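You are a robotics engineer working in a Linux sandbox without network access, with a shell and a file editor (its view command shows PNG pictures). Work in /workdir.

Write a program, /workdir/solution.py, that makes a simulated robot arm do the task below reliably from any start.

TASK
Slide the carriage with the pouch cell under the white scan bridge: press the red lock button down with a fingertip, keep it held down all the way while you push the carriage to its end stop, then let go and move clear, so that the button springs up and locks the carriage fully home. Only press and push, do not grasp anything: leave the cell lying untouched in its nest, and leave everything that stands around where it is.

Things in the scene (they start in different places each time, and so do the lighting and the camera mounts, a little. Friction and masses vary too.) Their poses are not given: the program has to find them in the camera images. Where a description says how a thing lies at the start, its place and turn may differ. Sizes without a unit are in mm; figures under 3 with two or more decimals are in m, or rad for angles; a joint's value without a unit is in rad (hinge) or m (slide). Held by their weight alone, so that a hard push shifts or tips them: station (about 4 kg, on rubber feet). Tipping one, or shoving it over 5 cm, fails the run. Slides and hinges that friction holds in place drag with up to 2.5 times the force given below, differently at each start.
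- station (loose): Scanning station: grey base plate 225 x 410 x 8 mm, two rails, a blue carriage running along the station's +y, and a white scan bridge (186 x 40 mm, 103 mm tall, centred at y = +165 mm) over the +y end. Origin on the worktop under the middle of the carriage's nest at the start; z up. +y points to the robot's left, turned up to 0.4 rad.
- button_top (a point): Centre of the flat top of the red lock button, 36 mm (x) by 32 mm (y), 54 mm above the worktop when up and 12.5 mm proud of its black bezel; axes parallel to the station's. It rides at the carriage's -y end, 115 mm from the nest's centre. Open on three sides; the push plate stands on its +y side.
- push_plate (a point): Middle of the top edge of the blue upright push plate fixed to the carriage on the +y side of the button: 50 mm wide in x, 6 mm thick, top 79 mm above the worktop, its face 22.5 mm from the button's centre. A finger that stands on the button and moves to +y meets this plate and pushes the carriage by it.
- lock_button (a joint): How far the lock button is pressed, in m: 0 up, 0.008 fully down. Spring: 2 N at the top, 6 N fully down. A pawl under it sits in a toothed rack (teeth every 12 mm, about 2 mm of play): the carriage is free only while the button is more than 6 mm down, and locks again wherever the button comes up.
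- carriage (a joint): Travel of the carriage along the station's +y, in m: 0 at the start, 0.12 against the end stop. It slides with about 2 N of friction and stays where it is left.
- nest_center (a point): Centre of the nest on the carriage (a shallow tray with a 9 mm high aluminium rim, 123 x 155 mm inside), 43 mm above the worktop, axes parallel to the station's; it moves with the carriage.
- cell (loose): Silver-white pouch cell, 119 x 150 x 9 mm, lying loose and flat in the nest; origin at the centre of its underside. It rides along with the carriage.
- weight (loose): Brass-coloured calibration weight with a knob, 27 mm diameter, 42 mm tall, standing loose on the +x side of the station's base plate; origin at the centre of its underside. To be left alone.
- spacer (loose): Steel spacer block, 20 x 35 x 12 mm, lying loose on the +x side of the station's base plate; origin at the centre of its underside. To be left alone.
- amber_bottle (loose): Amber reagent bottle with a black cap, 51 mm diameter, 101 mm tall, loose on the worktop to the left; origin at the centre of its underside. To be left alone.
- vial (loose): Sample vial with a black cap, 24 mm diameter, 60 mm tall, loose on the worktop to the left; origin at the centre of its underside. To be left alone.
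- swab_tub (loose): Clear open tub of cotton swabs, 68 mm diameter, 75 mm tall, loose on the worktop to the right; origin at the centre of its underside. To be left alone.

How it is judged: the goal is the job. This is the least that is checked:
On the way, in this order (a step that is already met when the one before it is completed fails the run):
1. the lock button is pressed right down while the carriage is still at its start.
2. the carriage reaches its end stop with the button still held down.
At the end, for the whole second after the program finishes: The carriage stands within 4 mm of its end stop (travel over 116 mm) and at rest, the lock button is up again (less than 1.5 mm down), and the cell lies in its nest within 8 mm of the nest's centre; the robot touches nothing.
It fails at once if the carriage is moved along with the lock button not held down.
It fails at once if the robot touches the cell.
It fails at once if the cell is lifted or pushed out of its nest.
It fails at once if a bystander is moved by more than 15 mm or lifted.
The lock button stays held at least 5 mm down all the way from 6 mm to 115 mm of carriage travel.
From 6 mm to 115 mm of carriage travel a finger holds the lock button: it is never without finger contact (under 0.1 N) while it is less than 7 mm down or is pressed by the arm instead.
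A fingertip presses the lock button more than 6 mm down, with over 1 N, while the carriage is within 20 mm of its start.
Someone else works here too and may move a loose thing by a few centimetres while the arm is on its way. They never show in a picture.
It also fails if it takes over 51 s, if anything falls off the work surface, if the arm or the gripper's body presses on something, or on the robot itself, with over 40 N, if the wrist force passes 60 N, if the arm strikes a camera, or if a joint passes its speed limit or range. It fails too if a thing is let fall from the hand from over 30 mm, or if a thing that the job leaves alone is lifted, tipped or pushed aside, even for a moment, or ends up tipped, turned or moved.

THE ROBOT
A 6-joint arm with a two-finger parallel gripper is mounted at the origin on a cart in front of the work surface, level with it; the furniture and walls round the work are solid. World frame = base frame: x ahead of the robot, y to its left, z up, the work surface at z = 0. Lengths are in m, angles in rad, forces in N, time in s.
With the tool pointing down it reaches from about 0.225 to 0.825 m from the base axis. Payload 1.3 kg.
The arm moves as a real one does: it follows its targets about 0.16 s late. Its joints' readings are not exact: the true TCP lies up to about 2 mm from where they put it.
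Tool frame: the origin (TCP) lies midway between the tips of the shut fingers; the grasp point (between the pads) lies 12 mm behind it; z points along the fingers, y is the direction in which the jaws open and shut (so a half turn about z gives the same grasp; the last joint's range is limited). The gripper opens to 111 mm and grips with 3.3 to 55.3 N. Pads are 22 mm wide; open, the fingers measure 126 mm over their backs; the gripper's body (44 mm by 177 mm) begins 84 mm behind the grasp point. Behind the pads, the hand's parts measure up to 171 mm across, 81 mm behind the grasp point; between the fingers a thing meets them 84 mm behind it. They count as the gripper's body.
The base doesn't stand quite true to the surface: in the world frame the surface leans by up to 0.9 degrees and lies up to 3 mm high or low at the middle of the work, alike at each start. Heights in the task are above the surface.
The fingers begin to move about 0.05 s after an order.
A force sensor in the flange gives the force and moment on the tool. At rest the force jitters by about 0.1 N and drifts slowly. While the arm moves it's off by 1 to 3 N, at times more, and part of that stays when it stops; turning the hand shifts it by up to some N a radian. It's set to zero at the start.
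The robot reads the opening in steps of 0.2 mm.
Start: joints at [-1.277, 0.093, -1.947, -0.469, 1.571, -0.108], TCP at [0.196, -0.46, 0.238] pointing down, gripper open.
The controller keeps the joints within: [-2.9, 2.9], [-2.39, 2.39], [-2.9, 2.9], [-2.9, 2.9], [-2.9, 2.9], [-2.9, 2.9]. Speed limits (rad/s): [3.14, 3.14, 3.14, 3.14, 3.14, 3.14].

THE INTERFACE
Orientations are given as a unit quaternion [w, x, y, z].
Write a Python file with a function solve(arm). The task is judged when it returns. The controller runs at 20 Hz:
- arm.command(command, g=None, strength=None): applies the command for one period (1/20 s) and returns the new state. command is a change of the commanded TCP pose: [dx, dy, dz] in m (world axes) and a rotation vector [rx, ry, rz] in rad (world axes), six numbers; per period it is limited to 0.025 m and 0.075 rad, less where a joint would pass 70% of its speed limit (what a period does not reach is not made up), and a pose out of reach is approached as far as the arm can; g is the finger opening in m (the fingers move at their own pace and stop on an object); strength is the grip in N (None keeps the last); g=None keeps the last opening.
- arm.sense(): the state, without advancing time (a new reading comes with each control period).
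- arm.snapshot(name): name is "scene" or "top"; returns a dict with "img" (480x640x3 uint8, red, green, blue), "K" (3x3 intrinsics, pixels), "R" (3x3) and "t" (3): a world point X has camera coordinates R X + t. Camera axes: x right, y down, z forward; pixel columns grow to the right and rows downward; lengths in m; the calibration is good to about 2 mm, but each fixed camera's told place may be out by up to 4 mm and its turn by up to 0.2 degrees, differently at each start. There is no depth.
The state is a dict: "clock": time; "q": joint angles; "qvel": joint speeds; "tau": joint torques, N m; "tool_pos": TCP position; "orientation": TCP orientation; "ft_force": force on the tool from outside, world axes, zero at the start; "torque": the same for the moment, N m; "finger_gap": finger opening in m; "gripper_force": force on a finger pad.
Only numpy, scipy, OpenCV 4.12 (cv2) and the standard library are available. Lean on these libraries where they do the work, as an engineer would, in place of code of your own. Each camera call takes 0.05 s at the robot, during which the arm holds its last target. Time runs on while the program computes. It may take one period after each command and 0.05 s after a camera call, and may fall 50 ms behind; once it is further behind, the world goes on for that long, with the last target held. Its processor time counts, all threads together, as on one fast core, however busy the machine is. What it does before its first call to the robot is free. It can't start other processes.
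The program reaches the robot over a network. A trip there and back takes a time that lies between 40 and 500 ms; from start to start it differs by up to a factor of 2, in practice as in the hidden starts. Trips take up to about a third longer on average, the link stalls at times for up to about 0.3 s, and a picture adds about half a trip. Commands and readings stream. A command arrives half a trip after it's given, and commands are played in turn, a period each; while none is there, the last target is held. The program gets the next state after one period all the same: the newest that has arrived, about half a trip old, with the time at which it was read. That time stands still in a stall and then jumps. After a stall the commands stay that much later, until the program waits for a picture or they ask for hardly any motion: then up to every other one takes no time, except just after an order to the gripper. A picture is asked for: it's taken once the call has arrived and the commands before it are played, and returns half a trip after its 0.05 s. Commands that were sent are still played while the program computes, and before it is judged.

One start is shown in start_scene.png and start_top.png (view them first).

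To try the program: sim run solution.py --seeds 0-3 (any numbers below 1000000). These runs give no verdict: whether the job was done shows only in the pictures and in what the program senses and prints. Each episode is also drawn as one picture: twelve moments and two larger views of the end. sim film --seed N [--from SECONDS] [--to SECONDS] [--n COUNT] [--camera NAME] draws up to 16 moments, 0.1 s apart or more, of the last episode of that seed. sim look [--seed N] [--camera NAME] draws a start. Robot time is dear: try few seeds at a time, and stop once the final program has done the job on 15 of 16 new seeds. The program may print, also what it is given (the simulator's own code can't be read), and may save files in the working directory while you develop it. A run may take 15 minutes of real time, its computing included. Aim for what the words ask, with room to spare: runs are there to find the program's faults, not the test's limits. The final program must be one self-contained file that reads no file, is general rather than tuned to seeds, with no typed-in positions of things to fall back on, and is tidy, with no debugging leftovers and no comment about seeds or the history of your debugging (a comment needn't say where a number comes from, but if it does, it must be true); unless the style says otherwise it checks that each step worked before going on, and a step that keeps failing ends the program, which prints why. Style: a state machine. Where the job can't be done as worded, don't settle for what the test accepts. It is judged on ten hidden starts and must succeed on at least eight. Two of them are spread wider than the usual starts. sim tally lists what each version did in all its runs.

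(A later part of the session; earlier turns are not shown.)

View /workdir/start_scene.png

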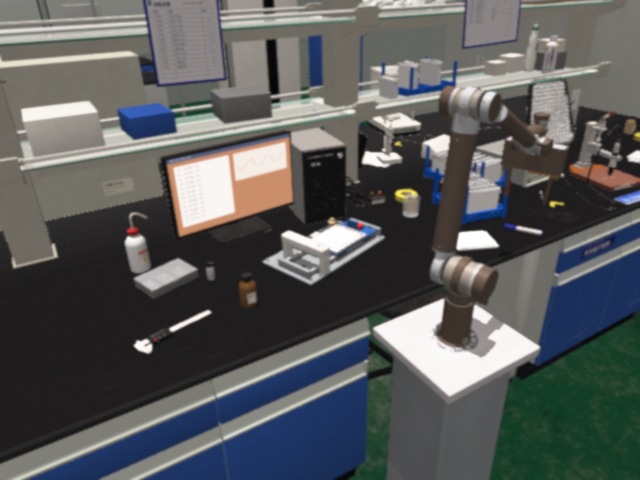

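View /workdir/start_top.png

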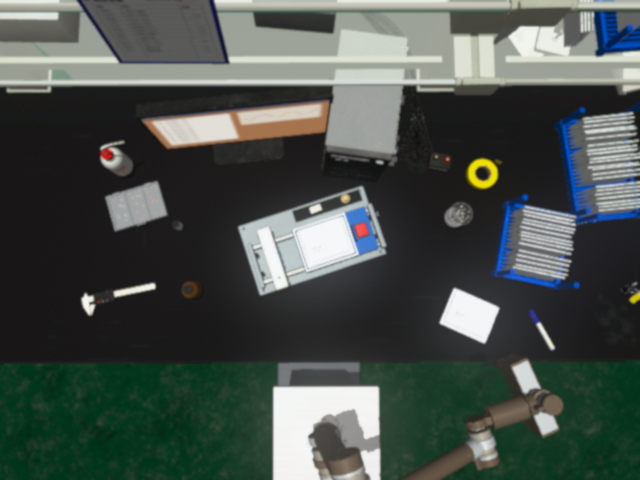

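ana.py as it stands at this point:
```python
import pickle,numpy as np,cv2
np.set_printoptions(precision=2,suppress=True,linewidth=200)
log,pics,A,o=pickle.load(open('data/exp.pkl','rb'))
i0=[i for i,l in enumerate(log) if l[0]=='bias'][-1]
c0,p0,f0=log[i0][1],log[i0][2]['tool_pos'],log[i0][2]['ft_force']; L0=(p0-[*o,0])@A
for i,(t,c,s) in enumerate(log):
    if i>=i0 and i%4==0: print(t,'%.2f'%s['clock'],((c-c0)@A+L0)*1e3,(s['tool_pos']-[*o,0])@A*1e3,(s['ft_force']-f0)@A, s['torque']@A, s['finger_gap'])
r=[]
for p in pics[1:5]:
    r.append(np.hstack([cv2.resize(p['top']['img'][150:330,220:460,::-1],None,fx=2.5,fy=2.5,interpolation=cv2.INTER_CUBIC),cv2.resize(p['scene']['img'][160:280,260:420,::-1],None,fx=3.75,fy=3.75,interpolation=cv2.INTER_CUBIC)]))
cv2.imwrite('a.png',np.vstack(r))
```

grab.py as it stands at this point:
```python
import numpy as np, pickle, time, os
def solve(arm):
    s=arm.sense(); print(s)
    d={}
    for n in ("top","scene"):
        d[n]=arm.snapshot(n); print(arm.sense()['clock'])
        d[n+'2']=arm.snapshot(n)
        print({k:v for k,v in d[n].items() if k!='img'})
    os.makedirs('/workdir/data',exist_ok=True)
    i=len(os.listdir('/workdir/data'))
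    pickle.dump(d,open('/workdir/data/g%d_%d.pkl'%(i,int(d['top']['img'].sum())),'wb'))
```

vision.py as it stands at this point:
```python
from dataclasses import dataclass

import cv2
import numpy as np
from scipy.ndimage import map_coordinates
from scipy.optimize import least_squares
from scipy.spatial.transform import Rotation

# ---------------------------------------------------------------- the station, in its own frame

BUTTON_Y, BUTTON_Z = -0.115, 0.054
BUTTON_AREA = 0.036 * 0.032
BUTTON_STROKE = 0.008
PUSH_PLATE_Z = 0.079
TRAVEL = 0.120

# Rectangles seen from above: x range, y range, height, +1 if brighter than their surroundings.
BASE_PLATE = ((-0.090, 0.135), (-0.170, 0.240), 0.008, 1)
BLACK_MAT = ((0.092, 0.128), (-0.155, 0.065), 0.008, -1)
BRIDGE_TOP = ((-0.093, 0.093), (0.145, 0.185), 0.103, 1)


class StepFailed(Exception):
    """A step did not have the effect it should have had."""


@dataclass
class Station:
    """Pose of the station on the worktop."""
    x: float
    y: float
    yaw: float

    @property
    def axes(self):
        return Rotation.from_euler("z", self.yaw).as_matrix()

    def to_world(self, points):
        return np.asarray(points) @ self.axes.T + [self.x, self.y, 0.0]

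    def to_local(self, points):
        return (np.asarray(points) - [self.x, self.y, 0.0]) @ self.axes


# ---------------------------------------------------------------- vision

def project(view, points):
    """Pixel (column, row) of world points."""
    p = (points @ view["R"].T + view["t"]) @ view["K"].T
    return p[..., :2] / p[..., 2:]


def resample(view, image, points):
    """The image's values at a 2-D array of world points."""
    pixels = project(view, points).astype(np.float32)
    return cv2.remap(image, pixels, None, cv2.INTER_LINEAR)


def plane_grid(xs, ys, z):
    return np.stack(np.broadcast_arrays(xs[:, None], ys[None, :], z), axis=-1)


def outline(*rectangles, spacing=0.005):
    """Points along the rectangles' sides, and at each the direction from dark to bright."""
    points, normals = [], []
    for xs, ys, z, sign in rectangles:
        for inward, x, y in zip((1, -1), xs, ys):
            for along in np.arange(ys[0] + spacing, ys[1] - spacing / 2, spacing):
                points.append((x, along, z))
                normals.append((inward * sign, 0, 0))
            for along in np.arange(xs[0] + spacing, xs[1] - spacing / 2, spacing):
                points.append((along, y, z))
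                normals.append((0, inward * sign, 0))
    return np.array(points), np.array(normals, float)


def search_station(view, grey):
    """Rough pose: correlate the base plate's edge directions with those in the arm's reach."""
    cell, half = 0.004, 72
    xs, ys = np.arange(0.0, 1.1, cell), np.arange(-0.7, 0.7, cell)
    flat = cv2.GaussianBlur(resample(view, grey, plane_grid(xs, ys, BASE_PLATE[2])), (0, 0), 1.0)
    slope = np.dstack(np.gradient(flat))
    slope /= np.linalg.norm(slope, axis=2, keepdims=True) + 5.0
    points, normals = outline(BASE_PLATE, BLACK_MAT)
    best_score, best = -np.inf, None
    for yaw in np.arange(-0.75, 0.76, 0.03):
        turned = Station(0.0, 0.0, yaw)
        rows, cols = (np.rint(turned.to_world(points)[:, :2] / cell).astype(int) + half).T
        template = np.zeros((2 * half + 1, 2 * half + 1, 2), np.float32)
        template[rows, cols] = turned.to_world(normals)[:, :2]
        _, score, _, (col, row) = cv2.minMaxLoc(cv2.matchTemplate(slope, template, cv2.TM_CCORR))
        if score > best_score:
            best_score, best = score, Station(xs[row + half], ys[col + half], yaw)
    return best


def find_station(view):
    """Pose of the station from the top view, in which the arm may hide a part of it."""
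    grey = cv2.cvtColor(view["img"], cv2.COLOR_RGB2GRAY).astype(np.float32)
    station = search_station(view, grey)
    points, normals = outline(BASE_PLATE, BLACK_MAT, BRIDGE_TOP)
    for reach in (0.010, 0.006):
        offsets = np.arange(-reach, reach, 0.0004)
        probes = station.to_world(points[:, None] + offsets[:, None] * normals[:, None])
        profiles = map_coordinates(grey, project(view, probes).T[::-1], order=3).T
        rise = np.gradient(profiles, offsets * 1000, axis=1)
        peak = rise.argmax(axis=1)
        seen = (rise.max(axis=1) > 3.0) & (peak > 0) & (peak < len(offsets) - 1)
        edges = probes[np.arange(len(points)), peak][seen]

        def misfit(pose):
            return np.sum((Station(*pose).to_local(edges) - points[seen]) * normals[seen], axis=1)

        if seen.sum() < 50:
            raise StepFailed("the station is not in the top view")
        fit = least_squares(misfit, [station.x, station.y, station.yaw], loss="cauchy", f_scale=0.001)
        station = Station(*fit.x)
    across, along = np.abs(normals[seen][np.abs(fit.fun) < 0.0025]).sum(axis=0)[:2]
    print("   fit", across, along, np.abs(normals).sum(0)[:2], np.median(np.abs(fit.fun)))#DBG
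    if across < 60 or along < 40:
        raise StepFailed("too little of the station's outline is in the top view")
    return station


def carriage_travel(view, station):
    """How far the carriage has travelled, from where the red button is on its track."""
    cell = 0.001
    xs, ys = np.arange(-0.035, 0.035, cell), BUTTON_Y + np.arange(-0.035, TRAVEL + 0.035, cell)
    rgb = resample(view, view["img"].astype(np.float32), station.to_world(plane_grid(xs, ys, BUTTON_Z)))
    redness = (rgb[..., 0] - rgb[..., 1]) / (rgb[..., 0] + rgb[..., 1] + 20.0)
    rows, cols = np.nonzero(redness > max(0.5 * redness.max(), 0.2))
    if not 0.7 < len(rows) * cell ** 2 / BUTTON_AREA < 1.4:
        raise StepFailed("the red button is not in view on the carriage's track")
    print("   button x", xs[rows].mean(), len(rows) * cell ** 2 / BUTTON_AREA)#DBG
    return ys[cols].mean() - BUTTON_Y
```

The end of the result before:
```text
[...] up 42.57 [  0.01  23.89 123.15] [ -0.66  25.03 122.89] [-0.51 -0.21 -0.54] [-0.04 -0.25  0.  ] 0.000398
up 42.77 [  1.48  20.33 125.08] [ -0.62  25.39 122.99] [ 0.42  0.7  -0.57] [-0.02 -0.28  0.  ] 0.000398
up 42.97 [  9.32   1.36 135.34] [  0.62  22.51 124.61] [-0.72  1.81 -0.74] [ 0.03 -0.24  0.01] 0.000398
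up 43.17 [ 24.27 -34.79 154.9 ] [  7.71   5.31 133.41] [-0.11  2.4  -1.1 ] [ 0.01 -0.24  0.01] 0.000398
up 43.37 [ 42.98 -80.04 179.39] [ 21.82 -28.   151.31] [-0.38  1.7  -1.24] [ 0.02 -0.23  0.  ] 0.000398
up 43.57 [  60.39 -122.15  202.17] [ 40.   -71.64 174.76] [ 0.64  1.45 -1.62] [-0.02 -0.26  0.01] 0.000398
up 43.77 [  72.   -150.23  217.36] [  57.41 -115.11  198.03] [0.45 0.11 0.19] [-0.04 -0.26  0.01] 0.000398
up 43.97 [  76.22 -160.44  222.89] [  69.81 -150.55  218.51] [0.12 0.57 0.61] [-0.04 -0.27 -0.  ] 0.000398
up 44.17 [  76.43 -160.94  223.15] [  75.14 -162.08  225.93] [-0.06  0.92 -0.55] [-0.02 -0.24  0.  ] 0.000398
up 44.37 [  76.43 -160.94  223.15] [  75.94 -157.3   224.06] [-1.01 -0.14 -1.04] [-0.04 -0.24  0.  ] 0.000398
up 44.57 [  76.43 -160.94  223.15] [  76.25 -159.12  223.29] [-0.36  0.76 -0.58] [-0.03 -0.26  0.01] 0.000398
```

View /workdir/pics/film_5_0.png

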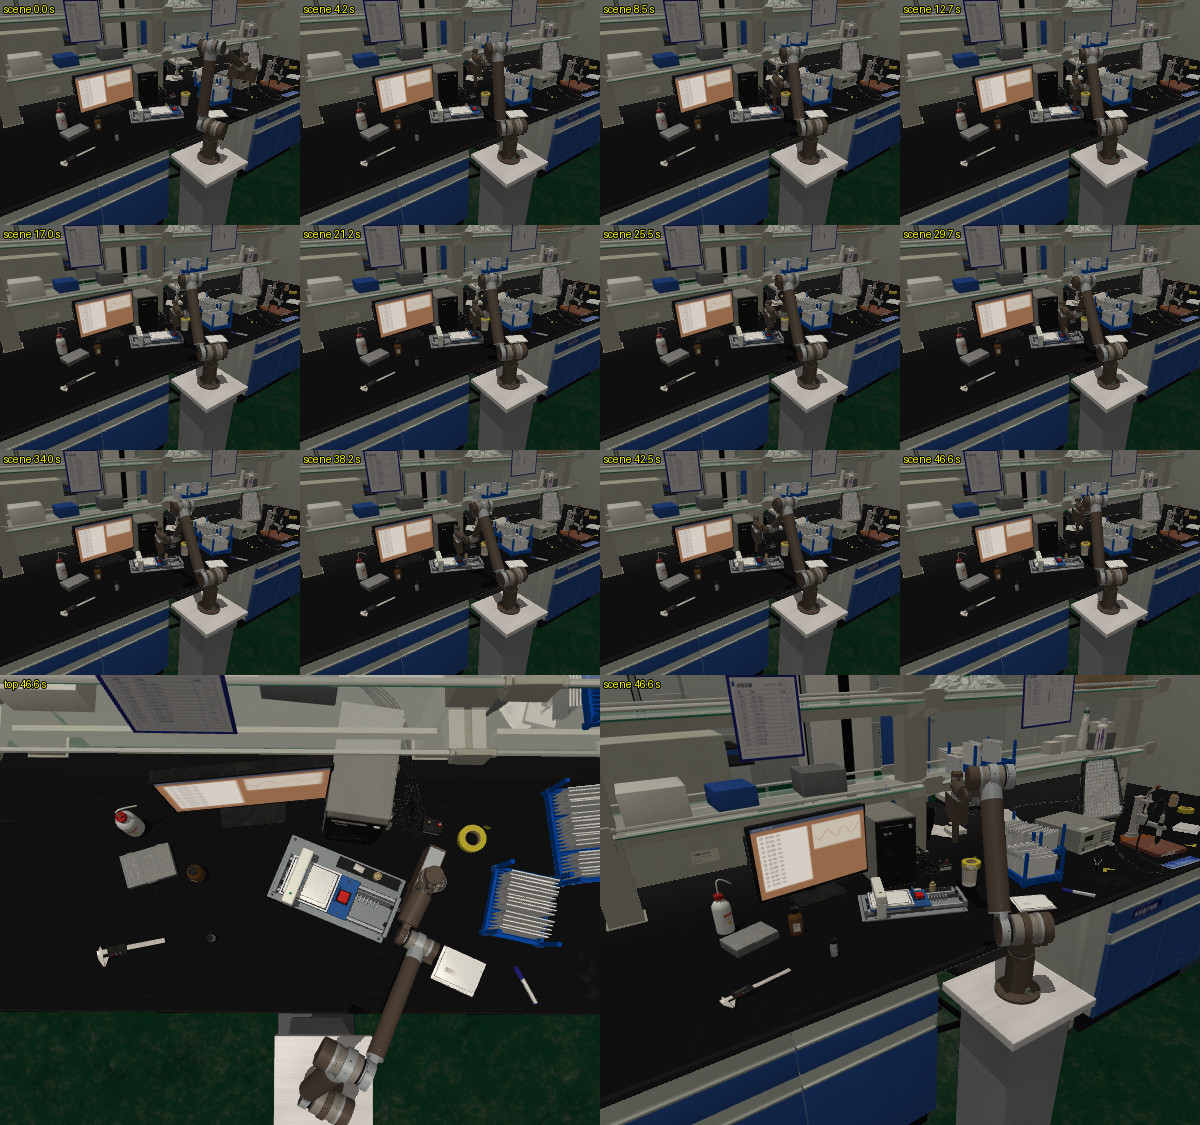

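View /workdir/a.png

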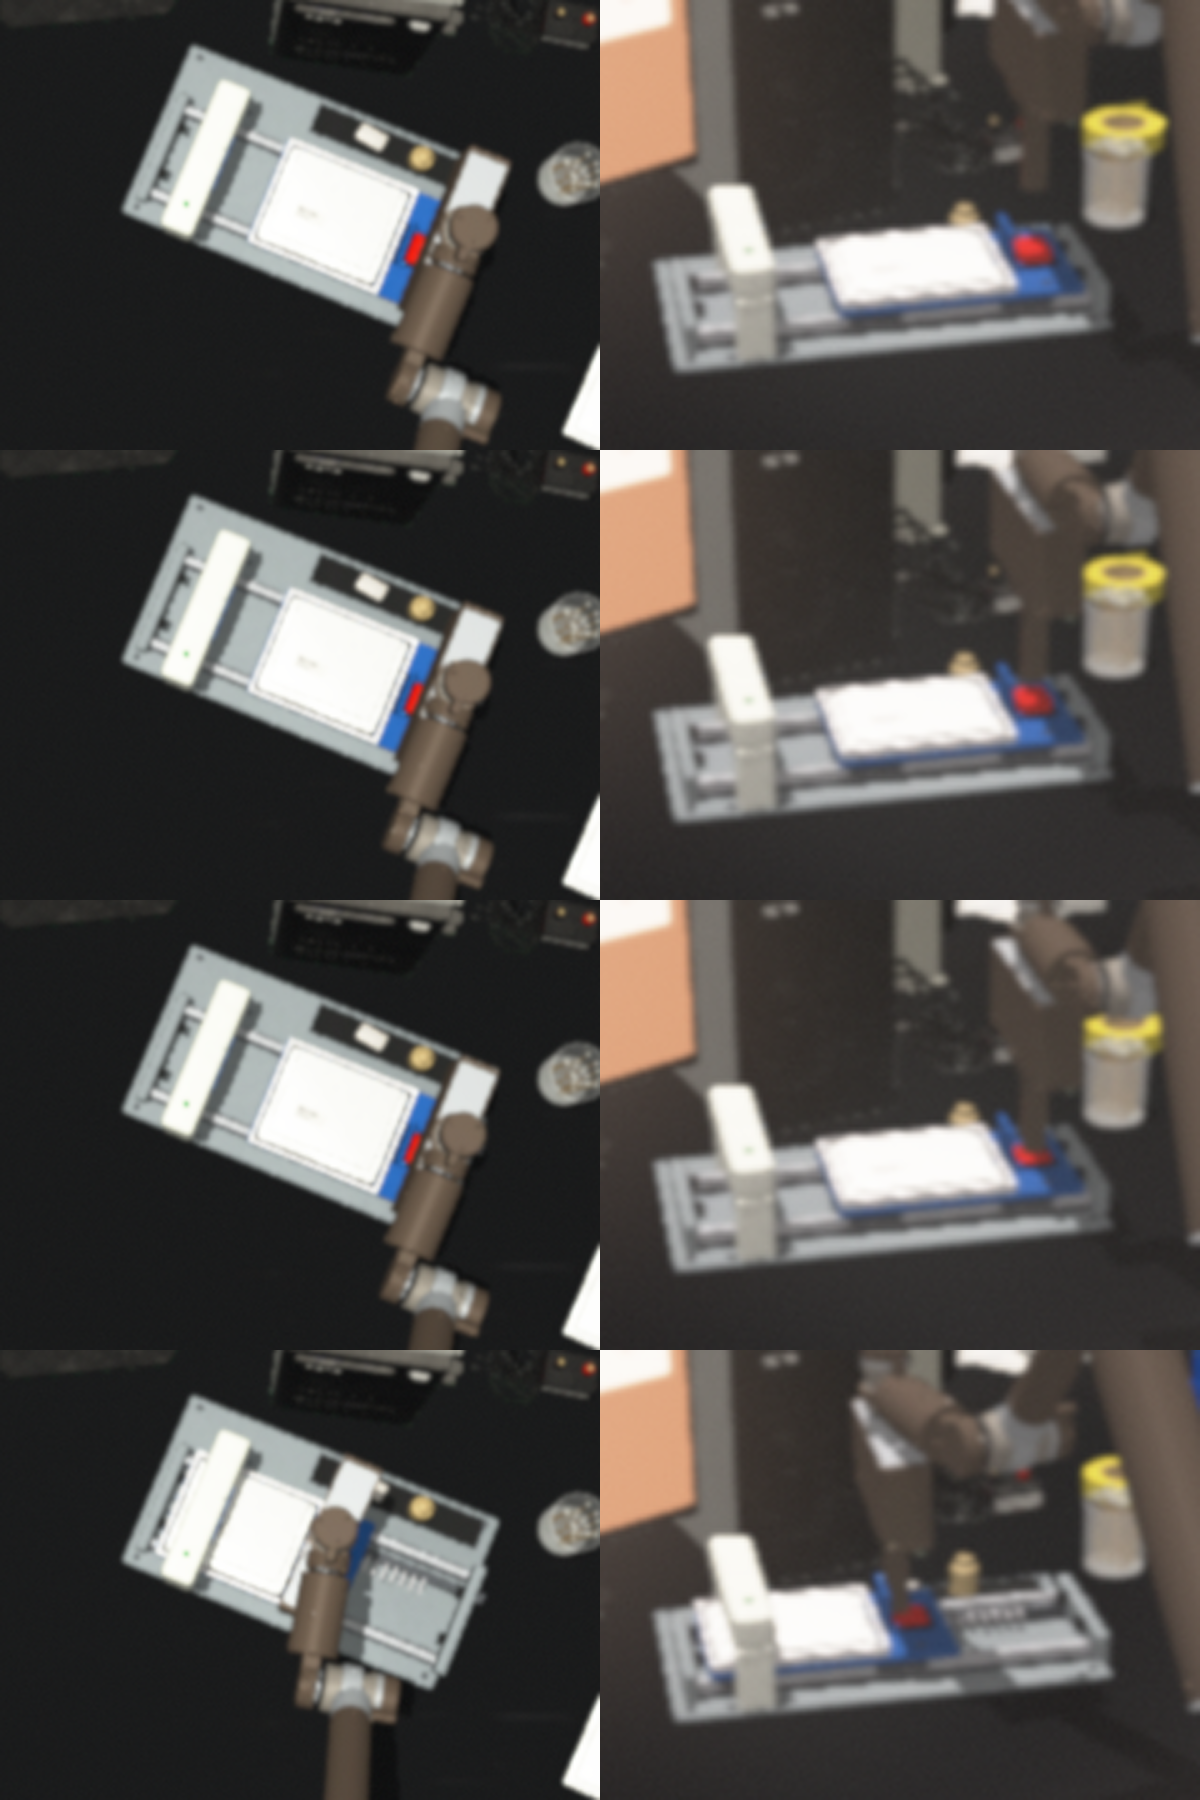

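```bash
cd /workdir; cat > head.py <<'E'
"""Slide the carriage with the pouch cell under the scan bridge, holding its lock button down.

The station is found in the top view by fitting its outline. The shut fingers press the button
until it bottoms out, keep a steady force on it while they push the carriage to its end stop,
then ease off and lift. A last picture confirms that the carriage is home.

Lengths are in m, angles in rad, forces in N and times in s.
"""
from collections import deque
E
cat > ctrl.py <<'E'


# ---------------------------------------------------------------- the arm

PERIOD = 0.05
UP = np.array([0.0, 0.0, 1.0])
SHUT_FORCE = 20.0


class Hand:
    """The arm with its fingers shut, used as one fingertip."""

    def __init__(self, arm):
        self.arm = arm
        self.readings = deque([arm.sense()], maxlen=20)
        self.target = self.position.copy()
        self.force_zero = np.zeros(3)

    @property
    def clock(self):
        return self.readings[-1]["clock"]

    @property
    def position(self):
        return np.asarray(self.readings[-1]["tool_pos"])

    @property
    def orientation(self):
        return Rotation.from_quat(np.roll(self.readings[-1]["orientation"], -1))

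    @property
    def force(self):
        """Force on the fingertip, lightly smoothed, in world axes."""
        return self.recent("ft_force", 0.12).mean(axis=0) - self.force_zero

    def recent(self, key, span):
        return np.array([r[key] for r in self.readings if r["clock"] >= self.clock - span])

    def is_still(self, span, tolerance):
        positions = self.recent("tool_pos", span)
        return len(positions) >= 4 and np.linalg.norm(np.ptp(positions, axis=0)) < tolerance

    def step(self, shift=(0.0, 0.0, 0.0), turn=(0.0, 0.0, 0.0)):
        """Move the target for one period."""
        self.target += shift
        reading = self.arm.command([*shift, *turn], g=0.0, strength=SHUT_FORCE)
        if reading["clock"] > self.clock:
            self.readings.append(reading)

    def hold(self, duration):
        for _ in range(round(duration / PERIOD)):
            self.step()

    def glide(self, shift, turn=np.zeros(3), speed=0.25):
        """Move the target smoothly, at the given mean speed."""
        duration = max(0.5, np.linalg.norm(shift) / speed + 0.4, np.linalg.norm(turn) / 0.6)
        phase = np.linspace(0.0, np.pi, round(duration / PERIOD) + 1)
        for share in np.diff(-np.cos(phase) / 2):
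            self.step(share * shift, share * turn)

    def settle(self):
        """Wait for the arm to come to rest in free air, where it stands at its target."""
        self.hold(0.35)
        for _ in range(round(2.0 / PERIOD)):
            if self.is_still(0.25, 0.0005):
                break
            self.step()
        self.target = self.position.copy()

    def move_to(self, position, orientation):
        """Go to a pose through free air and confirm the arrival."""
        for _ in range(4):
            shift, turn = position - self.position, (orientation * self.orientation.inv()).as_rotvec()
            if np.linalg.norm(shift) < 0.002 and np.linalg.norm(turn) < 0.01:
                return
            self.glide(shift, turn)
            self.settle()
        raise StepFailed("the arm does not reach the pose over the button")

    def zero_force(self):
        self.force_zero = self.recent("ft_force", 0.2).mean(axis=0)


# ---------------------------------------------------------------- the job

TIME_LIMIT = 51.0
MAX_ATTEMPTS = 3
TIME_TO_BACK_OFF = 7.0

TRANSIT_Z = 0.20                    # over everything that stands round the station
HOVER_Z = PUSH_PLATE_Z + 0.014
STANDOFF_Z = BUTTON_Z + 0.011
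HEIGHT_TOLERANCE = 0.009            # the worktop's lean and offset, and the arm's own error
AIM_BEHIND = 0.004                  # from the button's centre, to pass well clear of the push plate
STATION_MOVED = 0.003
HOME_TOLERANCE = 0.003

BOTTOMED_FORCE = 10.0               # the spring alone gives at most 6 N
HOLD_BAND = (11.0, 16.0)
HOLD_GAIN = 0.00025                 # m/s per N outside the band
STOP_EXTRA_FORCE = 3.5              # over the carriage's own drag
JAM_FORCE = 16.0
OVERLOAD_FORCE = 35.0
MAX_SLIP = 0.030                    # the fingertip meets the push plate before it has slid this far


class State(Enum):
    INSPECT = auto()
    APPROACH = auto()
    LOWER = auto()
    PRESS = auto()
    PUSH = auto()
    RELEASE = auto()
    RETREAT = auto()
    DONE = auto()
    FAILED = auto()


def spring_force(trace, bottom):
    """From (height, force) samples: how much more the button bore in mid stroke than air did."""
    heights, forces = (np.array(trace) - [bottom, 0.0]).T
    in_stroke = forces[(heights > 0.002) & (heights < BUTTON_STROKE - 0.001)]
    in_air = forces[heights > BUTTON_STROKE + 0.001]
    if len(in_stroke) == 0:
        return 0.0
    return np.median(in_stroke) - (np.median(in_air) if len(in_air) else 0.0)


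class Job:
    """The state machine: each state's method checks its own effect and returns the next state."""

    def __init__(self, arm):
        self.arm = arm
        self.hand = Hand(arm)
        self.station = None
        self.travel = 0.0
        self.locked = True
        self.failures = 0
        self.recovery = None

    def run(self):
        steps = {
            State.INSPECT: (self.inspect, State.INSPECT),
            State.APPROACH: (self.approach, State.RETREAT),
            State.LOWER: (self.lower, State.RETREAT),
            State.PRESS: (self.press, State.RETREAT),
            State.PUSH: (self.push, State.RELEASE),
            State.RELEASE: (self.release, State.RETREAT),
            State.RETREAT: (self.retreat, State.INSPECT),
        }
        state = State.INSPECT
        while state in steps:
            action, recovery = steps[state]
            print(f"   {self.hand.clock:.2f} {state.name}"); self.arm.tag = state.name#DBG
            try:
                state = action()
            except StepFailed as why:
                self.failures += 1
                print(f"{state.name} failed: {why}")
                state = recovery
            if state in (State.INSPECT, State.APPROACH) and self.failures > MAX_ATTEMPTS:
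                print("Giving up: too many steps have failed.")
                state = State.FAILED
        return state

    # -- helpers

    def aim_point(self, z):
        return self.station.to_world([0.0, BUTTON_Y + self.travel - AIM_BEHIND, z])

    def pointing_down(self):
        """Fingers down, jaws across the track, so that both fingertips stand on the button."""
        choices = [Rotation.from_euler("xz", [np.pi, self.station.yaw + side * np.pi / 2]) for side in (-1, 1)]
        return min(choices, key=lambda choice: (choice * self.hand.orientation.inv()).magnitude())

    def station_has_moved(self):
        """Look again, since someone may have moved the station, and keep its new pose."""
        before = self.aim_point(BUTTON_Z)
        self.station = find_station(self.arm.snapshot("top"))
        return np.linalg.norm(self.aim_point(BUTTON_Z) - before) > STATION_MOVED

    def in_contact_for(self, duration, timeout_reason):
        """Yield the force in the station's axes once a period, watching time and load."""
        deadline = min(self.hand.clock + duration, TIME_LIMIT - TIME_TO_BACK_OFF)
        while self.hand.clock < deadline:
            force = self.hand.force @ self.station.axes
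            if np.linalg.norm(force) > OVERLOAD_FORCE:
                raise StepFailed("the force on the fingertip is too high")
            yield force
        raise StepFailed(timeout_reason)

    # -- states

    def inspect(self):
        """With the arm clear, find the station and see how far the carriage has come."""
        view = self.arm.snapshot("top")
        self.station = find_station(view)
        self.travel = carriage_travel(view, self.station)
        print("  ", self.station, self.travel)#DBG
        if self.travel > TRAVEL - HOME_TOLERANCE and self.locked:
            print(f"Done: the carriage is locked at {self.travel * 1000:.1f} mm of travel.")
            return State.DONE
        if self.hand.clock > TIME_LIMIT - TIME_FOR_ATTEMPT:
            print(f"Giving up: no time for another attempt, travel {self.travel * 1000:.1f} mm.")
            return State.FAILED
        return State.APPROACH

    def approach(self):
        """Bring the fingertip over the button, above the height of the push plate."""
        hand = self.hand
        if hand.position[2] > HOVER_Z + 0.02:
            turn = (self.pointing_down() * hand.orientation.inv()).as_rotvec()
            hand.glide(self.aim_point(TRANSIT_Z) - hand.position, turn)
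            hand.glide((HOVER_Z - TRANSIT_Z) * UP)
            hand.settle()
        for _ in range(3):
            hand.move_to(self.aim_point(HOVER_Z), self.pointing_down())
            if not self.station_has_moved():
                return State.LOWER
        raise StepFailed("the station does not stay in one place")

    def lower(self):
        """Feel the way down past the push plate, to just over the button."""
        hand = self.hand
        hand.hold(0.2)
        hand.zero_force()
        for force in self.in_contact_for(6.0, "out of time on the way down"):
            if force[2] > 4.0:
                raise StepFailed("the fingertip met something above the button")
            if hand.target[2] <= STANDOFF_Z:
                break
            hand.step(-0.012 * PERIOD * UP)
        if self.station_has_moved():
            hand.glide((HOVER_Z - STANDOFF_Z) * UP)
            hand.settle()
            return State.APPROACH
        return State.PRESS

    def press(self):
        """Press the button through its spring's stroke until it bottoms out."""
        hand = self.hand
        hand.hold(0.25)
        hand.zero_force()
        trace = []
        for force in self.in_contact_for(14.0, "the button did not bottom out in time"):
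            trace.append((hand.position[2], force[2]))
            if force[2] > BOTTOMED_FORCE:
                break
            if hand.position[2] < BUTTON_Z - BUTTON_STROKE - HEIGHT_TOLERANCE:
                raise StepFailed("the fingertip found no button")
            speed = 0.005 if force[2] < 3.2 else 0.002
            hand.step(-speed * PERIOD * UP)
        hand.hold(0.4)
        print("   press", hand.position[2], spring_force(trace, hand.position[2]))#DBG
        if spring_force(trace, hand.position[2]) < 1.5:
            raise StepFailed("what the fingertip pressed did not give like the button")
        return State.PUSH

    def push(self):
        """Push along the track, holding the button down, until the end stop bears."""
        hand, axes = self.hand, self.station.axes
        start, to_go = hand.position, TRAVEL - self.travel
        drags = []
        for force in self.in_contact_for(20.0, "the carriage did not reach its end stop in time"):
            progress = (hand.position - start) @ axes[:, 1]
            resistance = -force[1]
            drag = np.median(drags[-40:]) if drags else CARRIAGE_DRAG
            if progress > to_go - 0.005:
                if resistance > max(drag, CARRIAGE_DRAG / 2) + STOP_EXTRA_FORCE and hand.is_still(0.4, 0.0008):
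                    print("   stop", progress, drag, force)#DBG
                    return State.RELEASE
            elif progress > 0.005:
                drags.append(resistance)
            if resistance > JAM_FORCE:
                raise StepFailed(f"the carriage jammed after {progress * 1000:.0f} mm")
            if progress > to_go + MAX_SLIP:
                raise StepFailed("the fingertip met no end stop")
            if force[2] < 2.0:
                raise StepFailed("the fingertip lost the button")
            speed = 0.016 if 0.002 < progress < to_go - 0.014 else 0.007
            rise = HOLD_GAIN * (force[2] - np.clip(force[2], *HOLD_BAND))
            hand.step(axes @ [0.0, speed, rise] * PERIOD)

    def release(self):
        """Take the strain out of the arm, then lift, feeling the button follow the fingertip up."""
        hand, track = self.hand, self.station.axes[:, 1]
        hand.glide((hand.position - hand.target) @ track * track, speed=0.03)
        bottom, trace = hand.position[2], []
        for _ in range(round(3.0 / PERIOD)):
            hand.step(0.012 * PERIOD * UP)
            trace.append((hand.position[2], hand.force[2]))
            if hand.position[2] > bottom + BUTTON_STROKE + 0.005:
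                break
        self.locked = spring_force(trace, bottom) > 1.0
        print("   release", spring_force(trace, bottom))#DBG
        if not self.locked:
            raise StepFailed("the button was not felt to spring up")
        return State.RETREAT

    def retreat(self):
        """Lift clear, and draw back out of the top camera's view of the button."""
        hand = self.hand
        hand.glide((TRANSIT_Z - hand.target[2]) * UP)
        hand.glide(self.station.to_world([0.0, BASE_PLATE[1][0], TRANSIT_Z]) - hand.target)
        hand.settle()
        if hand.position[2] < TRANSIT_Z - 0.03:
            print("Giving up: the arm does not lift clear.")
            return State.FAILED
        return State.INSPECT


def solve(arm):
    Job(arm).run()
E
sed -i 's/^TIME_TO_BACK_OFF = 7.0/TIME_FOR_ATTEMPT = 20.0\nTIME_TO_BACK_OFF = 7.0/; /self.recovery = None/d' ctrl.py
sed -i 's/^TRAVEL = 0.120/TRAVEL = 0.120\nCARRIAGE_DRAG = 5.0                 # at most/; s/^from dataclasses import dataclass/&\nfrom enum import Enum, auto/' vision.py
cat > logtail.py <<'E'

import pickle, os
_solve = solve
class Rec:
    def __init__(s, arm): s.a=arm; s.log=[]; s.pics=[]; s.tag=''; s.c=np.zeros(3)
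    def sense(s): return s.a.sense()
    def snapshot(s,n):
        v=s.a.snapshot(n); s.pics.append(v); return v
    def command(s,c,**k):
        r=s.a.command(c,**k); s.c=s.c+c[:3]; s.log.append((s.tag,s.c,r)); return r
def solve(arm):
    r=Rec(arm); j=Job(r)
    try: j.run()
    finally:
        sc=arm.snapshot('scene')
        pickle.dump((r.log,r.pics,j.station.axes,(j.station.x,j.station.y),sc),open('/workdir/data/r%03d.pkl'%len(os.listdir('/workdir/data')),'wb'))
E
cat > build.sh <<'E'
cat head.py vision.py ctrl.py logtail.py > dev.py
cat head.py vision.py ctrl.py | grep -v '#DBG' > solution.py
E
cat > ana.py <<'E'
import pickle,numpy as np,sys
np.set_printoptions(precision=1,suppress=True,linewidth=200)
for f in sys.argv[2:]:
    log,pics,A,o,sc=pickle.load(open(f,'rb')); print(f)
    i0=[i for i,l in enumerate(log) if l[0]=='PRESS'][0]+4
    c0,p0,f0=log[i0][1],log[i0][2]['tool_pos'],log[i0][2]['ft_force']; L0=(p0-[*o,0])@A
    n=int(sys.argv[1])
    if n:
      for i,(t,c,s) in enumerate(log):
        if i>=i0 and i%(n if t!='RELEASE' else max(n//3,1))==0 and t!='RETREAT': print(t,'%.2f'%s['clock'],((c-c0)@A+L0)*1e3,(s['tool_pos']-[*o,0])@A*1e3,(s['ft_force']-f0)@A)
    P=np.array([(s['tool_pos']-[*o,0])@A*1e3 for t,c,s in log if t=='PUSH']);F=np.array([(s['ft_force']-f0)@A for t,c,s in log if t=='PUSH'])
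    res=P[:,2]-np.polyval(np.polyfit(P[:,1],P[:,2],1),P[:,1])
    Q=np.array([(s['tool_pos']-[*o,0])@A*1e3 for t,c,s in log if t=='RELEASE'])
    print(' Fz %.1f..%.1f Fx %.1f..%.1f Fy min %.1f | z %.1f->%.1f wobble %.2f | dx %.1f dy %.1f | release dy %.1f..%.1f'%(F[:,2].min(),F[:,2].max(),F[:,0].min(),F[:,0].max(),F[:,1].min(),P[0,2],P[-1,2],np.ptp(res),P[-1,0]-P[0,0],P[-1,1]-P[0,1],(Q[:,1]-P[-1,1]).min(),(Q[:,1]-P[-1,1]).max()))
E
sh build.sh; sim run dev.py --seeds 1-2; python3 ana.py 9 data/r*.pkl
```

```text
seed 1: ran (37.0 s, 0.88 s of it while the program computed)
  peaks (forces smoothed over 0.04 s; joint_speed as a share of its limit): {'wrist_N': 21.05, 'joint_speed': 0.25}
  printed:
       0.00 INSPECT
       fit 258.0 108.0 [262. 172.] 0.0007859376920482108
       button x -8.282674772033706e-05 1.142361111111111
       Station(x=np.float64(0.5578615291479453), y=np.float64(0.12167097555577305), yaw=np.float64(0.35836091653880814)) 0.0006177811550152068
       0.00 APPROACH
       fit 225.0 103.0 [262. 172.] 0.0008296792421129962
       6.21 LOWER
       fit 236.0 108.0 [262. 172.] 0.0008387832319828592
       9.24 PRESS
       press 0.04713568624043638 4.143255124062033
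       15.85 PUSH
       stop 0.12013971089114306 5.398626462128651 [-5.95871555 -9.03535474 15.02817182]
       28.30 RELEASE
       release 3.6840551260622076
       31.35 RETREAT
       34.80 INSPECT
       fit 241.0 148.0 [262. 172.] 0.000992751827705446
       button x 2.429764616555606e-05 1.1432291666666667
       Station(x=np.float64(0.5575114700001563), y=np.float64(0.1227210843263679), yaw=np.float64(0.35823903617932373)) 0.11895671981776779
    Done: the carriage is locked at 119.0 mm of travel.
seed 2: ran (33.71 s, 0.87 s of it while the program computed)
  peaks (forces smoothed over 0.04 s; joint_speed as a share of its limit): {'wrist_N': 27.88, 'joint_speed': 0.38}
  printed:
       0.00 INSPECT
       fit 260.0 141.0 [262. 172.] 0.0008056344371288743
       button x 0.0006931380107941691 1.1258680555555556
       Station(x=np.float64(0.5524877906269479), y=np.float64(0.01929468918561277), yaw=np.float64(-0.3283962865798236)) -0.001104086353122577
       0.00 APPROACH
       fit 230.0 136.0 [262. 172.] 0.0009559433854149646
       5.42 LOWER
       fit 239.0 135.0 [262. 172.] 0.0009074739924820469
       8.36 PRESS
       press 0.04546160776766883 3.9286242055077136
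       15.22 PUSH
       stop 0.11990536619427679 2.963236865943386 [-13.983161    -6.63259792  22.15197611]
       26.12 RELEASE
       release 4.020856260222705
       28.62 RETREAT
       31.72 INSPECT
       fit 262.0 143.0 [262. 172.] 0.0010235255054407283
       button x 0.0005403587443946466 1.1614583333333333
       Station(x=np.float64(0.552606784358044), y=np.float64(0.019687501339399113), yaw=np.float64(-0.328159922368944)) 0.11815695067264587
    Done: the carriage is locked at 118.2 mm of travel.
seed 1 drawn, picture: /workdir/pics/film_7_1.png
seed 2 drawn, picture: /workdir/pics/film_7_2.png
2 run
data/r005.pkl
PRESS 9.32 [  -0.1 -120.5   63.2] [  -0.1 -120.5   64.3] [-0.1 -0.1 -0.1]
PRESS 9.77 [  -0.1 -120.5   61. ] [  -0.1 -120.5   62.1] [-0.1  0.2  0.3]
PRESS 10.22 [  -0.1 -120.5   58.7] [  -0.1 -120.5   59.9] [-0.2  0.1  0. ]
PRESS 10.67 [  -0.1 -120.5   56.5] [  -0.1 -120.6   57.6] [-0.   0.3 -0.3]
PRESS 11.12 [  -0.1 -120.5   54.2] [  -0.1 -120.6   55.4] [-0.2  0.1  0.1]
PRESS 11.57 [  -0.1 -120.5   52. ] [  -0.  -120.5   53.4] [-1.5 -0.2  1.8]
PRESS 12.02 [  -0.1 -120.5   49.9] [  -0.  -120.5   51.1] [-1.8  0.1  3.3]
PRESS 12.47 [  -0.1 -120.5   48.8] [  -0.  -120.5   49.4] [-2.1 -0.2  3.9]
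PRESS 12.92 [  -0.1 -120.5   47.9] [  -0.  -120.5   48.5] [-2.6 -0.2  4.5]
PRESS 13.37 [  -0.1 -120.5   47. ] [  -0.  -120.4   47.6] [-2.8 -0.2  4.9]
PRESS 13.82 [  -0.1 -120.5   46.1] [  -0.  -120.4   46.7] [-2.6 -0.1  5.4]
PRESS 14.27 [  -0.1 -120.5   45.2] [  -0.  -120.4   45.8] [-3.   0.4  5.6]
PRESS 14.72 [  -0.1 -120.5   44.3] [   0.  -120.4   45.5] [-5.4  0.2  9.6]
PRESS 15.17 [  -0.1 -120.5   44.1] [   0.  -120.4   45.5] [-7.8  0.  12.3]
PUSH 15.62 [  -0.1 -117.7   44.1] [   0.  -120.4   45.5] [-8.  -0.2 13.1]
PUSH 16.07 [  -0.1 -114.5   44.1] [   0.  -120.4   45.5] [-7.4 -0.4 13.6]
PUSH 16.52 [  -0.1 -111.4   44.1] [   0.  -120.4   45.5] [-7.5 -1.3 14.7]
PUSH 16.97 [  -0.1 -108.2   44.1] [   0.  -120.4   45.5] [-8.  -2.3 15.6]
PUSH 17.42 [  -0.1 -104.6   44.1] [  -0.  -118.    45.5] [-7.5 -2.5 15.4]
PUSH 17.87 [ -0.1 -97.4  44.1] [   0.  -112.4   45.6] [-8.6 -2.7 16.2]
PUSH 18.32 [ -0.2 -90.2  44.2] [   0.1 -104.9   45.7] [-8.6 -2.3 17.1]
PUSH 18.77 [ -0.2 -83.   44.3] [  0.1 -97.5  45.8] [-9.1 -2.5 17. ]
PUSH 19.22 [ -0.2 -75.8  44.4] [  0.1 -90.2  45.9] [-9.7 -2.8 17.1]
PUSH 19.67 [ -0.2 -68.6  44.5] [  0.1 -82.8  46. ] [-9.8 -3.  17.4]
PUSH 20.12 [ -0.2 -61.4  44.7] [  0.1 -75.4  46.1] [-9.9 -2.8 17.2]
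PUSH 20.57 [ -0.2 -54.2  44.8] [  0.1 -68.   46.2] [-9.9 -3.1 16.8]
PUSH 21.02 [ -0.2 -47.   45. ] [  0.1 -59.9  46.3] [-9.3 -2.  17.2]
PUSH 21.47 [ -0.3 -39.8  45.1] [  0.1 -51.9  46.5] [-9.3 -3.  16.4]
PUSH 21.92 [ -0.3 -32.6  45.1] [  0.2 -43.7  46.6] [-7.9 -3.4 16.3]
PUSH 22.37 [ -0.3 -25.4  45.1] [  0.2 -35.7  46.7] [-7.7 -3.  16. ]
PUSH 22.82 [ -0.3 -18.2  45.1] [  0.2 -27.7  46.9] [-7.7 -2.9 16.1]
PUSH 23.27 [ -0.3 -11.   45.1] [  0.2 -20.   47. ] [-7.8 -2.9 16. ]
PUSH 23.72 [-0.3 -3.8 45.2] [  0.2 -12.6  47.1] [-8.3 -3.1 16.5]
PUSH 24.17 [-0.3 -0.7 45.2] [ 0.2 -7.1 47.1] [-7.8 -2.4 16.3]
PUSH 24.62 [-0.3  2.5 45.3] [ 0.2 -4.1 47.2] [-7.7 -2.9 16.2]
PUSH 25.07 [-0.4  5.6 45.3] [ 0.2 -0.9 47.2] [-8.3 -3.2 16. ]
PUSH 25.52 [-0.4  8.8 45.4] [ 0.3 -0.5 47.2] [-11.1  -5.2  19.1]
PUSH 25.97 [-0.4 11.9 45.9] [ 0.3 -0.5 47.1] [-13.9  -6.3  21.8]
RELEASE 26.27 [-0.4 12.  46.1] [ 0.3 -0.5 47.1] [-14.6  -7.8  22.1]
RELEASE 26.42 [-0.4  9.4 46.1] [ 0.3 -0.5 47.1] [-14.6  -7.9  22.3]
RELEASE 26.57 [-0.4  5.8 46.1] [ 0.3 -0.5 47.1] [-14.5  -8.4  22.1]
RELEASE 26.72 [-0.3  2.3 46.1] [ 0.3 -0.5 47.1] [-15.2  -7.5  22.4]
RELEASE 26.87 [-0.3 -0.3 46.1] [ 0.4 -0.5 47.1] [-15.5  -7.   22.5]
RELEASE 27.02 [-0.3 -1.3 46.1] [ 0.4 -0.5 47.1] [-13.8  -5.9  21.9]
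RELEASE 27.17 [-0.3 -1.3 47.9] [ 0.3 -0.6 47.1] [-13.2  -4.6  22.4]
RELEASE 27.32 [-0.3 -1.3 49.7] [ 0.3 -0.6 47.1] [-11.9  -4.   20.3]
RELEASE 27.47 [-0.3 -1.3 51.5] [ 0.2 -0.6 47.2] [-7.9 -3.1 14.4]
RELEASE 27.62 [-0.3 -1.3 53.3] [ 0.1 -0.6 47.4] [-1.8 -1.2  8.1]
RELEASE 27.77 [-0.3 -1.3 55.1] [-0.  -0.6 48. ] [1.9 0.2 4.9]
RELEASE 27.92 [-0.3 -1.3 56.9] [-0.6 -0.8 50.3] [3.1 0.8 3.7]
RELEASE 28.07 [-0.3 -1.3 58.7] [-1.8 -1.1 52.5] [2.7 0.8 2.6]
RELEASE 28.22 [-0.3 -1.3 60.5] [-2.5 -1.4 54.5] [1.8 0.5 1.8]
RELEASE 28.37 [-0.3 -1.3 62.3] [-3.5 -1.8 55.7] [0.5 0.1 0.1]
RELEASE 28.52 [-0.3 -1.3 64.1] [-2.7 -1.7 58.3] [ 0.4  0.5 -0.6]
 Fz 12.4..22.1 Fx -14.0..-7.0 Fy min -7.1 | z 45.5->47.1 wobble 0.18 | dx 0.3 dy 119.9 | release dy -1.3..0.0
data/r006.pkl
PRESS 10.10 [  -0.2 -119.7   64.5] [  -0.2 -119.7   64.7] [-0.1 -0.1 -0.3]
PRESS 10.55 [  -0.2 -119.7   62.2] [  -0.  -119.8   63.8] [ 0.3 -0.2 -0.2]
PRESS 11.00 [  -0.2 -119.7   60. ] [  -0.2 -119.7   61.5] [ 0.3 -0.6 -0.4]
PRESS 11.45 [  -0.2 -119.7   57.7] [  -0.2 -119.7   59.3] [ 0.3 -0.7 -0.5]
PRESS 11.90 [  -0.2 -119.7   55.5] [  -0.2 -119.7   57. ] [ 0.  -0.5 -0.4]
PRESS 12.35 [  -0.2 -119.7   53.2] [  -0.1 -119.7   55.2] [-1.  -0.4  1.3]
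PRESS 12.80 [  -0.2 -119.7   51. ] [  -0.1 -119.7   52.8] [-2.   0.6  3. ]
PRESS 13.25 [  -0.2 -119.7   49.6] [  -0.  -119.7   50.6] [-2.3  0.8  4. ]
PRESS 13.70 [  -0.2 -119.7   48.7] [  -0.  -119.6   49.5] [-2.5  0.8  4.3]
PRESS 14.15 [  -0.2 -119.7   47.8] [  -0.  -119.6   48.6] [-2.3  0.9  4.7]
PRESS 14.60 [  -0.2 -119.7   46.9] [  -0.  -119.6   47.7] [-2.5  1.1  5. ]
PRESS 15.05 [  -0.2 -119.7   46. ] [   0.  -119.6   47.3] [-4.4  2.   7.4]
PRESS 15.50 [  -0.2 -119.7   45.2] [   0.1 -119.7   47.2] [-6.7  2.6 10.5]
PUSH 15.95 [  -0.2 -119.    45.2] [   0.1 -119.7   47.1] [-8.2  3.2 12.2]
PUSH 16.40 [  -0.2 -115.8   45.2] [   0.1 -119.7   47.2] [-7.2  2.5 12. ]
PUSH 16.85 [  -0.2 -112.7   45.2] [   0.  -119.6   47.3] [-5.2  1.4 11.3]
PUSH 17.30 [  -0.2 -109.5   45.2] [  -0.  -119.6   47.3] [-4.   0.8 11.4]
PUSH 17.75 [  -0.2 -106.4   45.2] [  -0.1 -119.6   47.3] [-2.4 -0.2 11.6]
PUSH 18.20 [  -0.2 -103.2   45.2] [  -0.1 -119.5   47.3] [-1.3 -2.3 11.3]
PUSH 18.65 [  -0.2 -100.1   45.2] [  -0.2 -119.5   47.4] [-0.5 -4.4 10.8]
PUSH 19.10 [ -0.2 -96.9  45.2] [  -0.2 -118.2   47.4] [-1.1 -5.4 11. ]
PUSH 19.55 [ -0.2 -90.6  45.2] [  -0.2 -114.7   47.5] [-1.1 -5.8 10.7]
PUSH 20.00 [ -0.2 -83.4  45.2] [  -0.2 -107.8   47.6] [-1.9 -5.5 11.4]
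PUSH 20.45 [ -0.2 -76.2  45.2] [  -0.1 -100.8   47.6] [-1.6 -5.5 11.3]
PUSH 20.90 [ -0.2 -69.   45.2] [ -0.1 -93.7  47.7] [-3.1 -6.4 12.3]
PUSH 21.35 [ -0.2 -61.8  45.2] [ -0.1 -86.6  47.8] [-3.1 -5.3 13.2]
PUSH 21.80 [ -0.2 -54.6  45.2] [ -0.1 -79.6  47.9] [-3.  -5.3 14.3]
PUSH 22.25 [ -0.2 -47.4  45.2] [ -0.1 -72.6  48. ] [-3.7 -5.6 14.7]
PUSH 22.70 [ -0.3 -40.2  45.2] [ -0.  -65.6  48.1] [-5.1 -5.6 15.5]
PUSH 23.15 [ -0.3 -33.   45.2] [ -0.  -58.6  48.2] [-5.7 -5.2 16.2]
PUSH 23.60 [ -0.3 -25.8  45.3] [ -0.  -51.6  48.2] [-6.1 -5.4 16.9]
PUSH 24.05 [ -0.3 -18.6  45.4] [  0.  -44.5  48.3] [-6.9 -5.3 17. ]
PUSH 24.50 [ -0.3 -11.4  45.6] [  0.  -37.3  48.4] [-7.  -5.5 17.4]
PUSH 24.95 [-0.3 -4.2 45.8] [  0.1 -30.   48.5] [-7.5 -5.4 17.7]
PUSH 25.40 [-0.3  3.  46. ] [  0.1 -22.8  48.6] [-8.3 -5.4 18.5]
PUSH 25.85 [-0.3 10.2 46.3] [  0.1 -15.5  48.7] [-7.9 -5.3 18.4]
PUSH 26.30 [-0.3 14.2 46.6] [ 0.1 -8.4 48.8] [-8.8 -5.6 18.4]
PUSH 26.75 [-0.3 17.4 46.8] [ 0.1 -5.  48.8] [-9.  -5.7 18. ]
PUSH 27.20 [-0.3 20.5 47.1] [ 0.1 -1.7 48.9] [-8.6 -5.8 17.8]
PUSH 27.65 [-0.3 23.7 47.2] [ 0.1  0.3 49. ] [-7.9 -6.7 16.2]
PUSH 28.10 [-0.3 26.8 47.3] [ 0.1  0.4 49.1] [-6.2 -8.5 15.5]
RELEASE 28.40 [-0.3 27.8 47.3] [ 0.   0.5 49.1] [ -5.5 -10.   14.5]
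RELEASE 28.55 [-0.3 25.8 47.3] [ 0.   0.5 49.2] [ -5.7 -10.7  14.3]
RELEASE 28.70 [-0.3 22.4 47.3] [ 0.   0.5 49.2] [ -5.5 -10.7  14.1]
RELEASE 28.85 [-0.3 17.9 47.3] [ 0.   0.5 49.2] [ -5.4 -10.6  14.1]
RELEASE 29.00 [-0.3 12.9 47.3] [ 0.   0.5 49.2] [-4.9 -9.4 14.5]
RELEASE 29.15 [-0.3  8.  47.3] [ 0.1  0.4 49.1] [-5.1 -6.1 14.8]
RELEASE 29.30 [-0.3  3.8 47.3] [ 0.1  0.3 48.9] [-6.6 -3.1 16.1]
RELEASE 29.45 [-0.3  0.8 47.3] [ 0.1  0.2 48.8] [-6.8 -0.3 17.4]
RELEASE 29.60 [-0.3 -0.6 47.3] [ 0.1  0.2 48.8] [-6.5  0.6 18. ]
RELEASE 29.75 [-0.3 -0.7 48.5] [ 0.2  0.2 48.8] [-7.5  0.7 18.1]
RELEASE 29.90 [-0.3 -0.7 50.3] [ 0.2  0.2 48.7] [-8.3  0.9 18.4]
RELEASE 30.05 [-0.3 -0.7 52.1] [ 0.2  0.2 48.7] [-8.4  0.8 18.9]
RELEASE 30.20 [-0.3 -0.7 53.9] [ 0.1  0.2 48.8] [-4.   0.1 12.8]
RELEASE 30.35 [-0.3 -0.7 55.7] [-0.   0.2 49. ] [ 0.4 -0.8  7.6]
RELEASE 30.50 [-0.3 -0.7 57.5] [-0.2  0.2 49.5] [ 2.9 -0.9  4.6]
RELEASE 30.65 [-0.3 -0.7 59.3] [-0.3  0.2 51.7] [ 3.3 -0.8  3.9]
RELEASE 30.80 [-0.3 -0.7 61.1] [-1.4  0.5 54.1] [ 2.7 -1.1  2.5]
RELEASE 30.95 [-0.3 -0.7 62.9] [-2.2  0.6 56.2] [ 2.1 -0.9  0.7]
RELEASE 31.10 [-0.3 -0.7 64.7] [-3.5  0.4 57.2] [ 0.3 -0.5 -1.6]
RELEASE 31.25 [-0.3 -0.7 66.5] [-2.4  0.  60.2] [ 0.2 -0.1 -0.8]
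 Fz 10.6..18.8 Fx -9.1..-0.4 Fy min -9.5 | z 47.1->49.1 wobble 0.35 | dx -0.1 dy 120.1 | release dy -0.7..0.1
```

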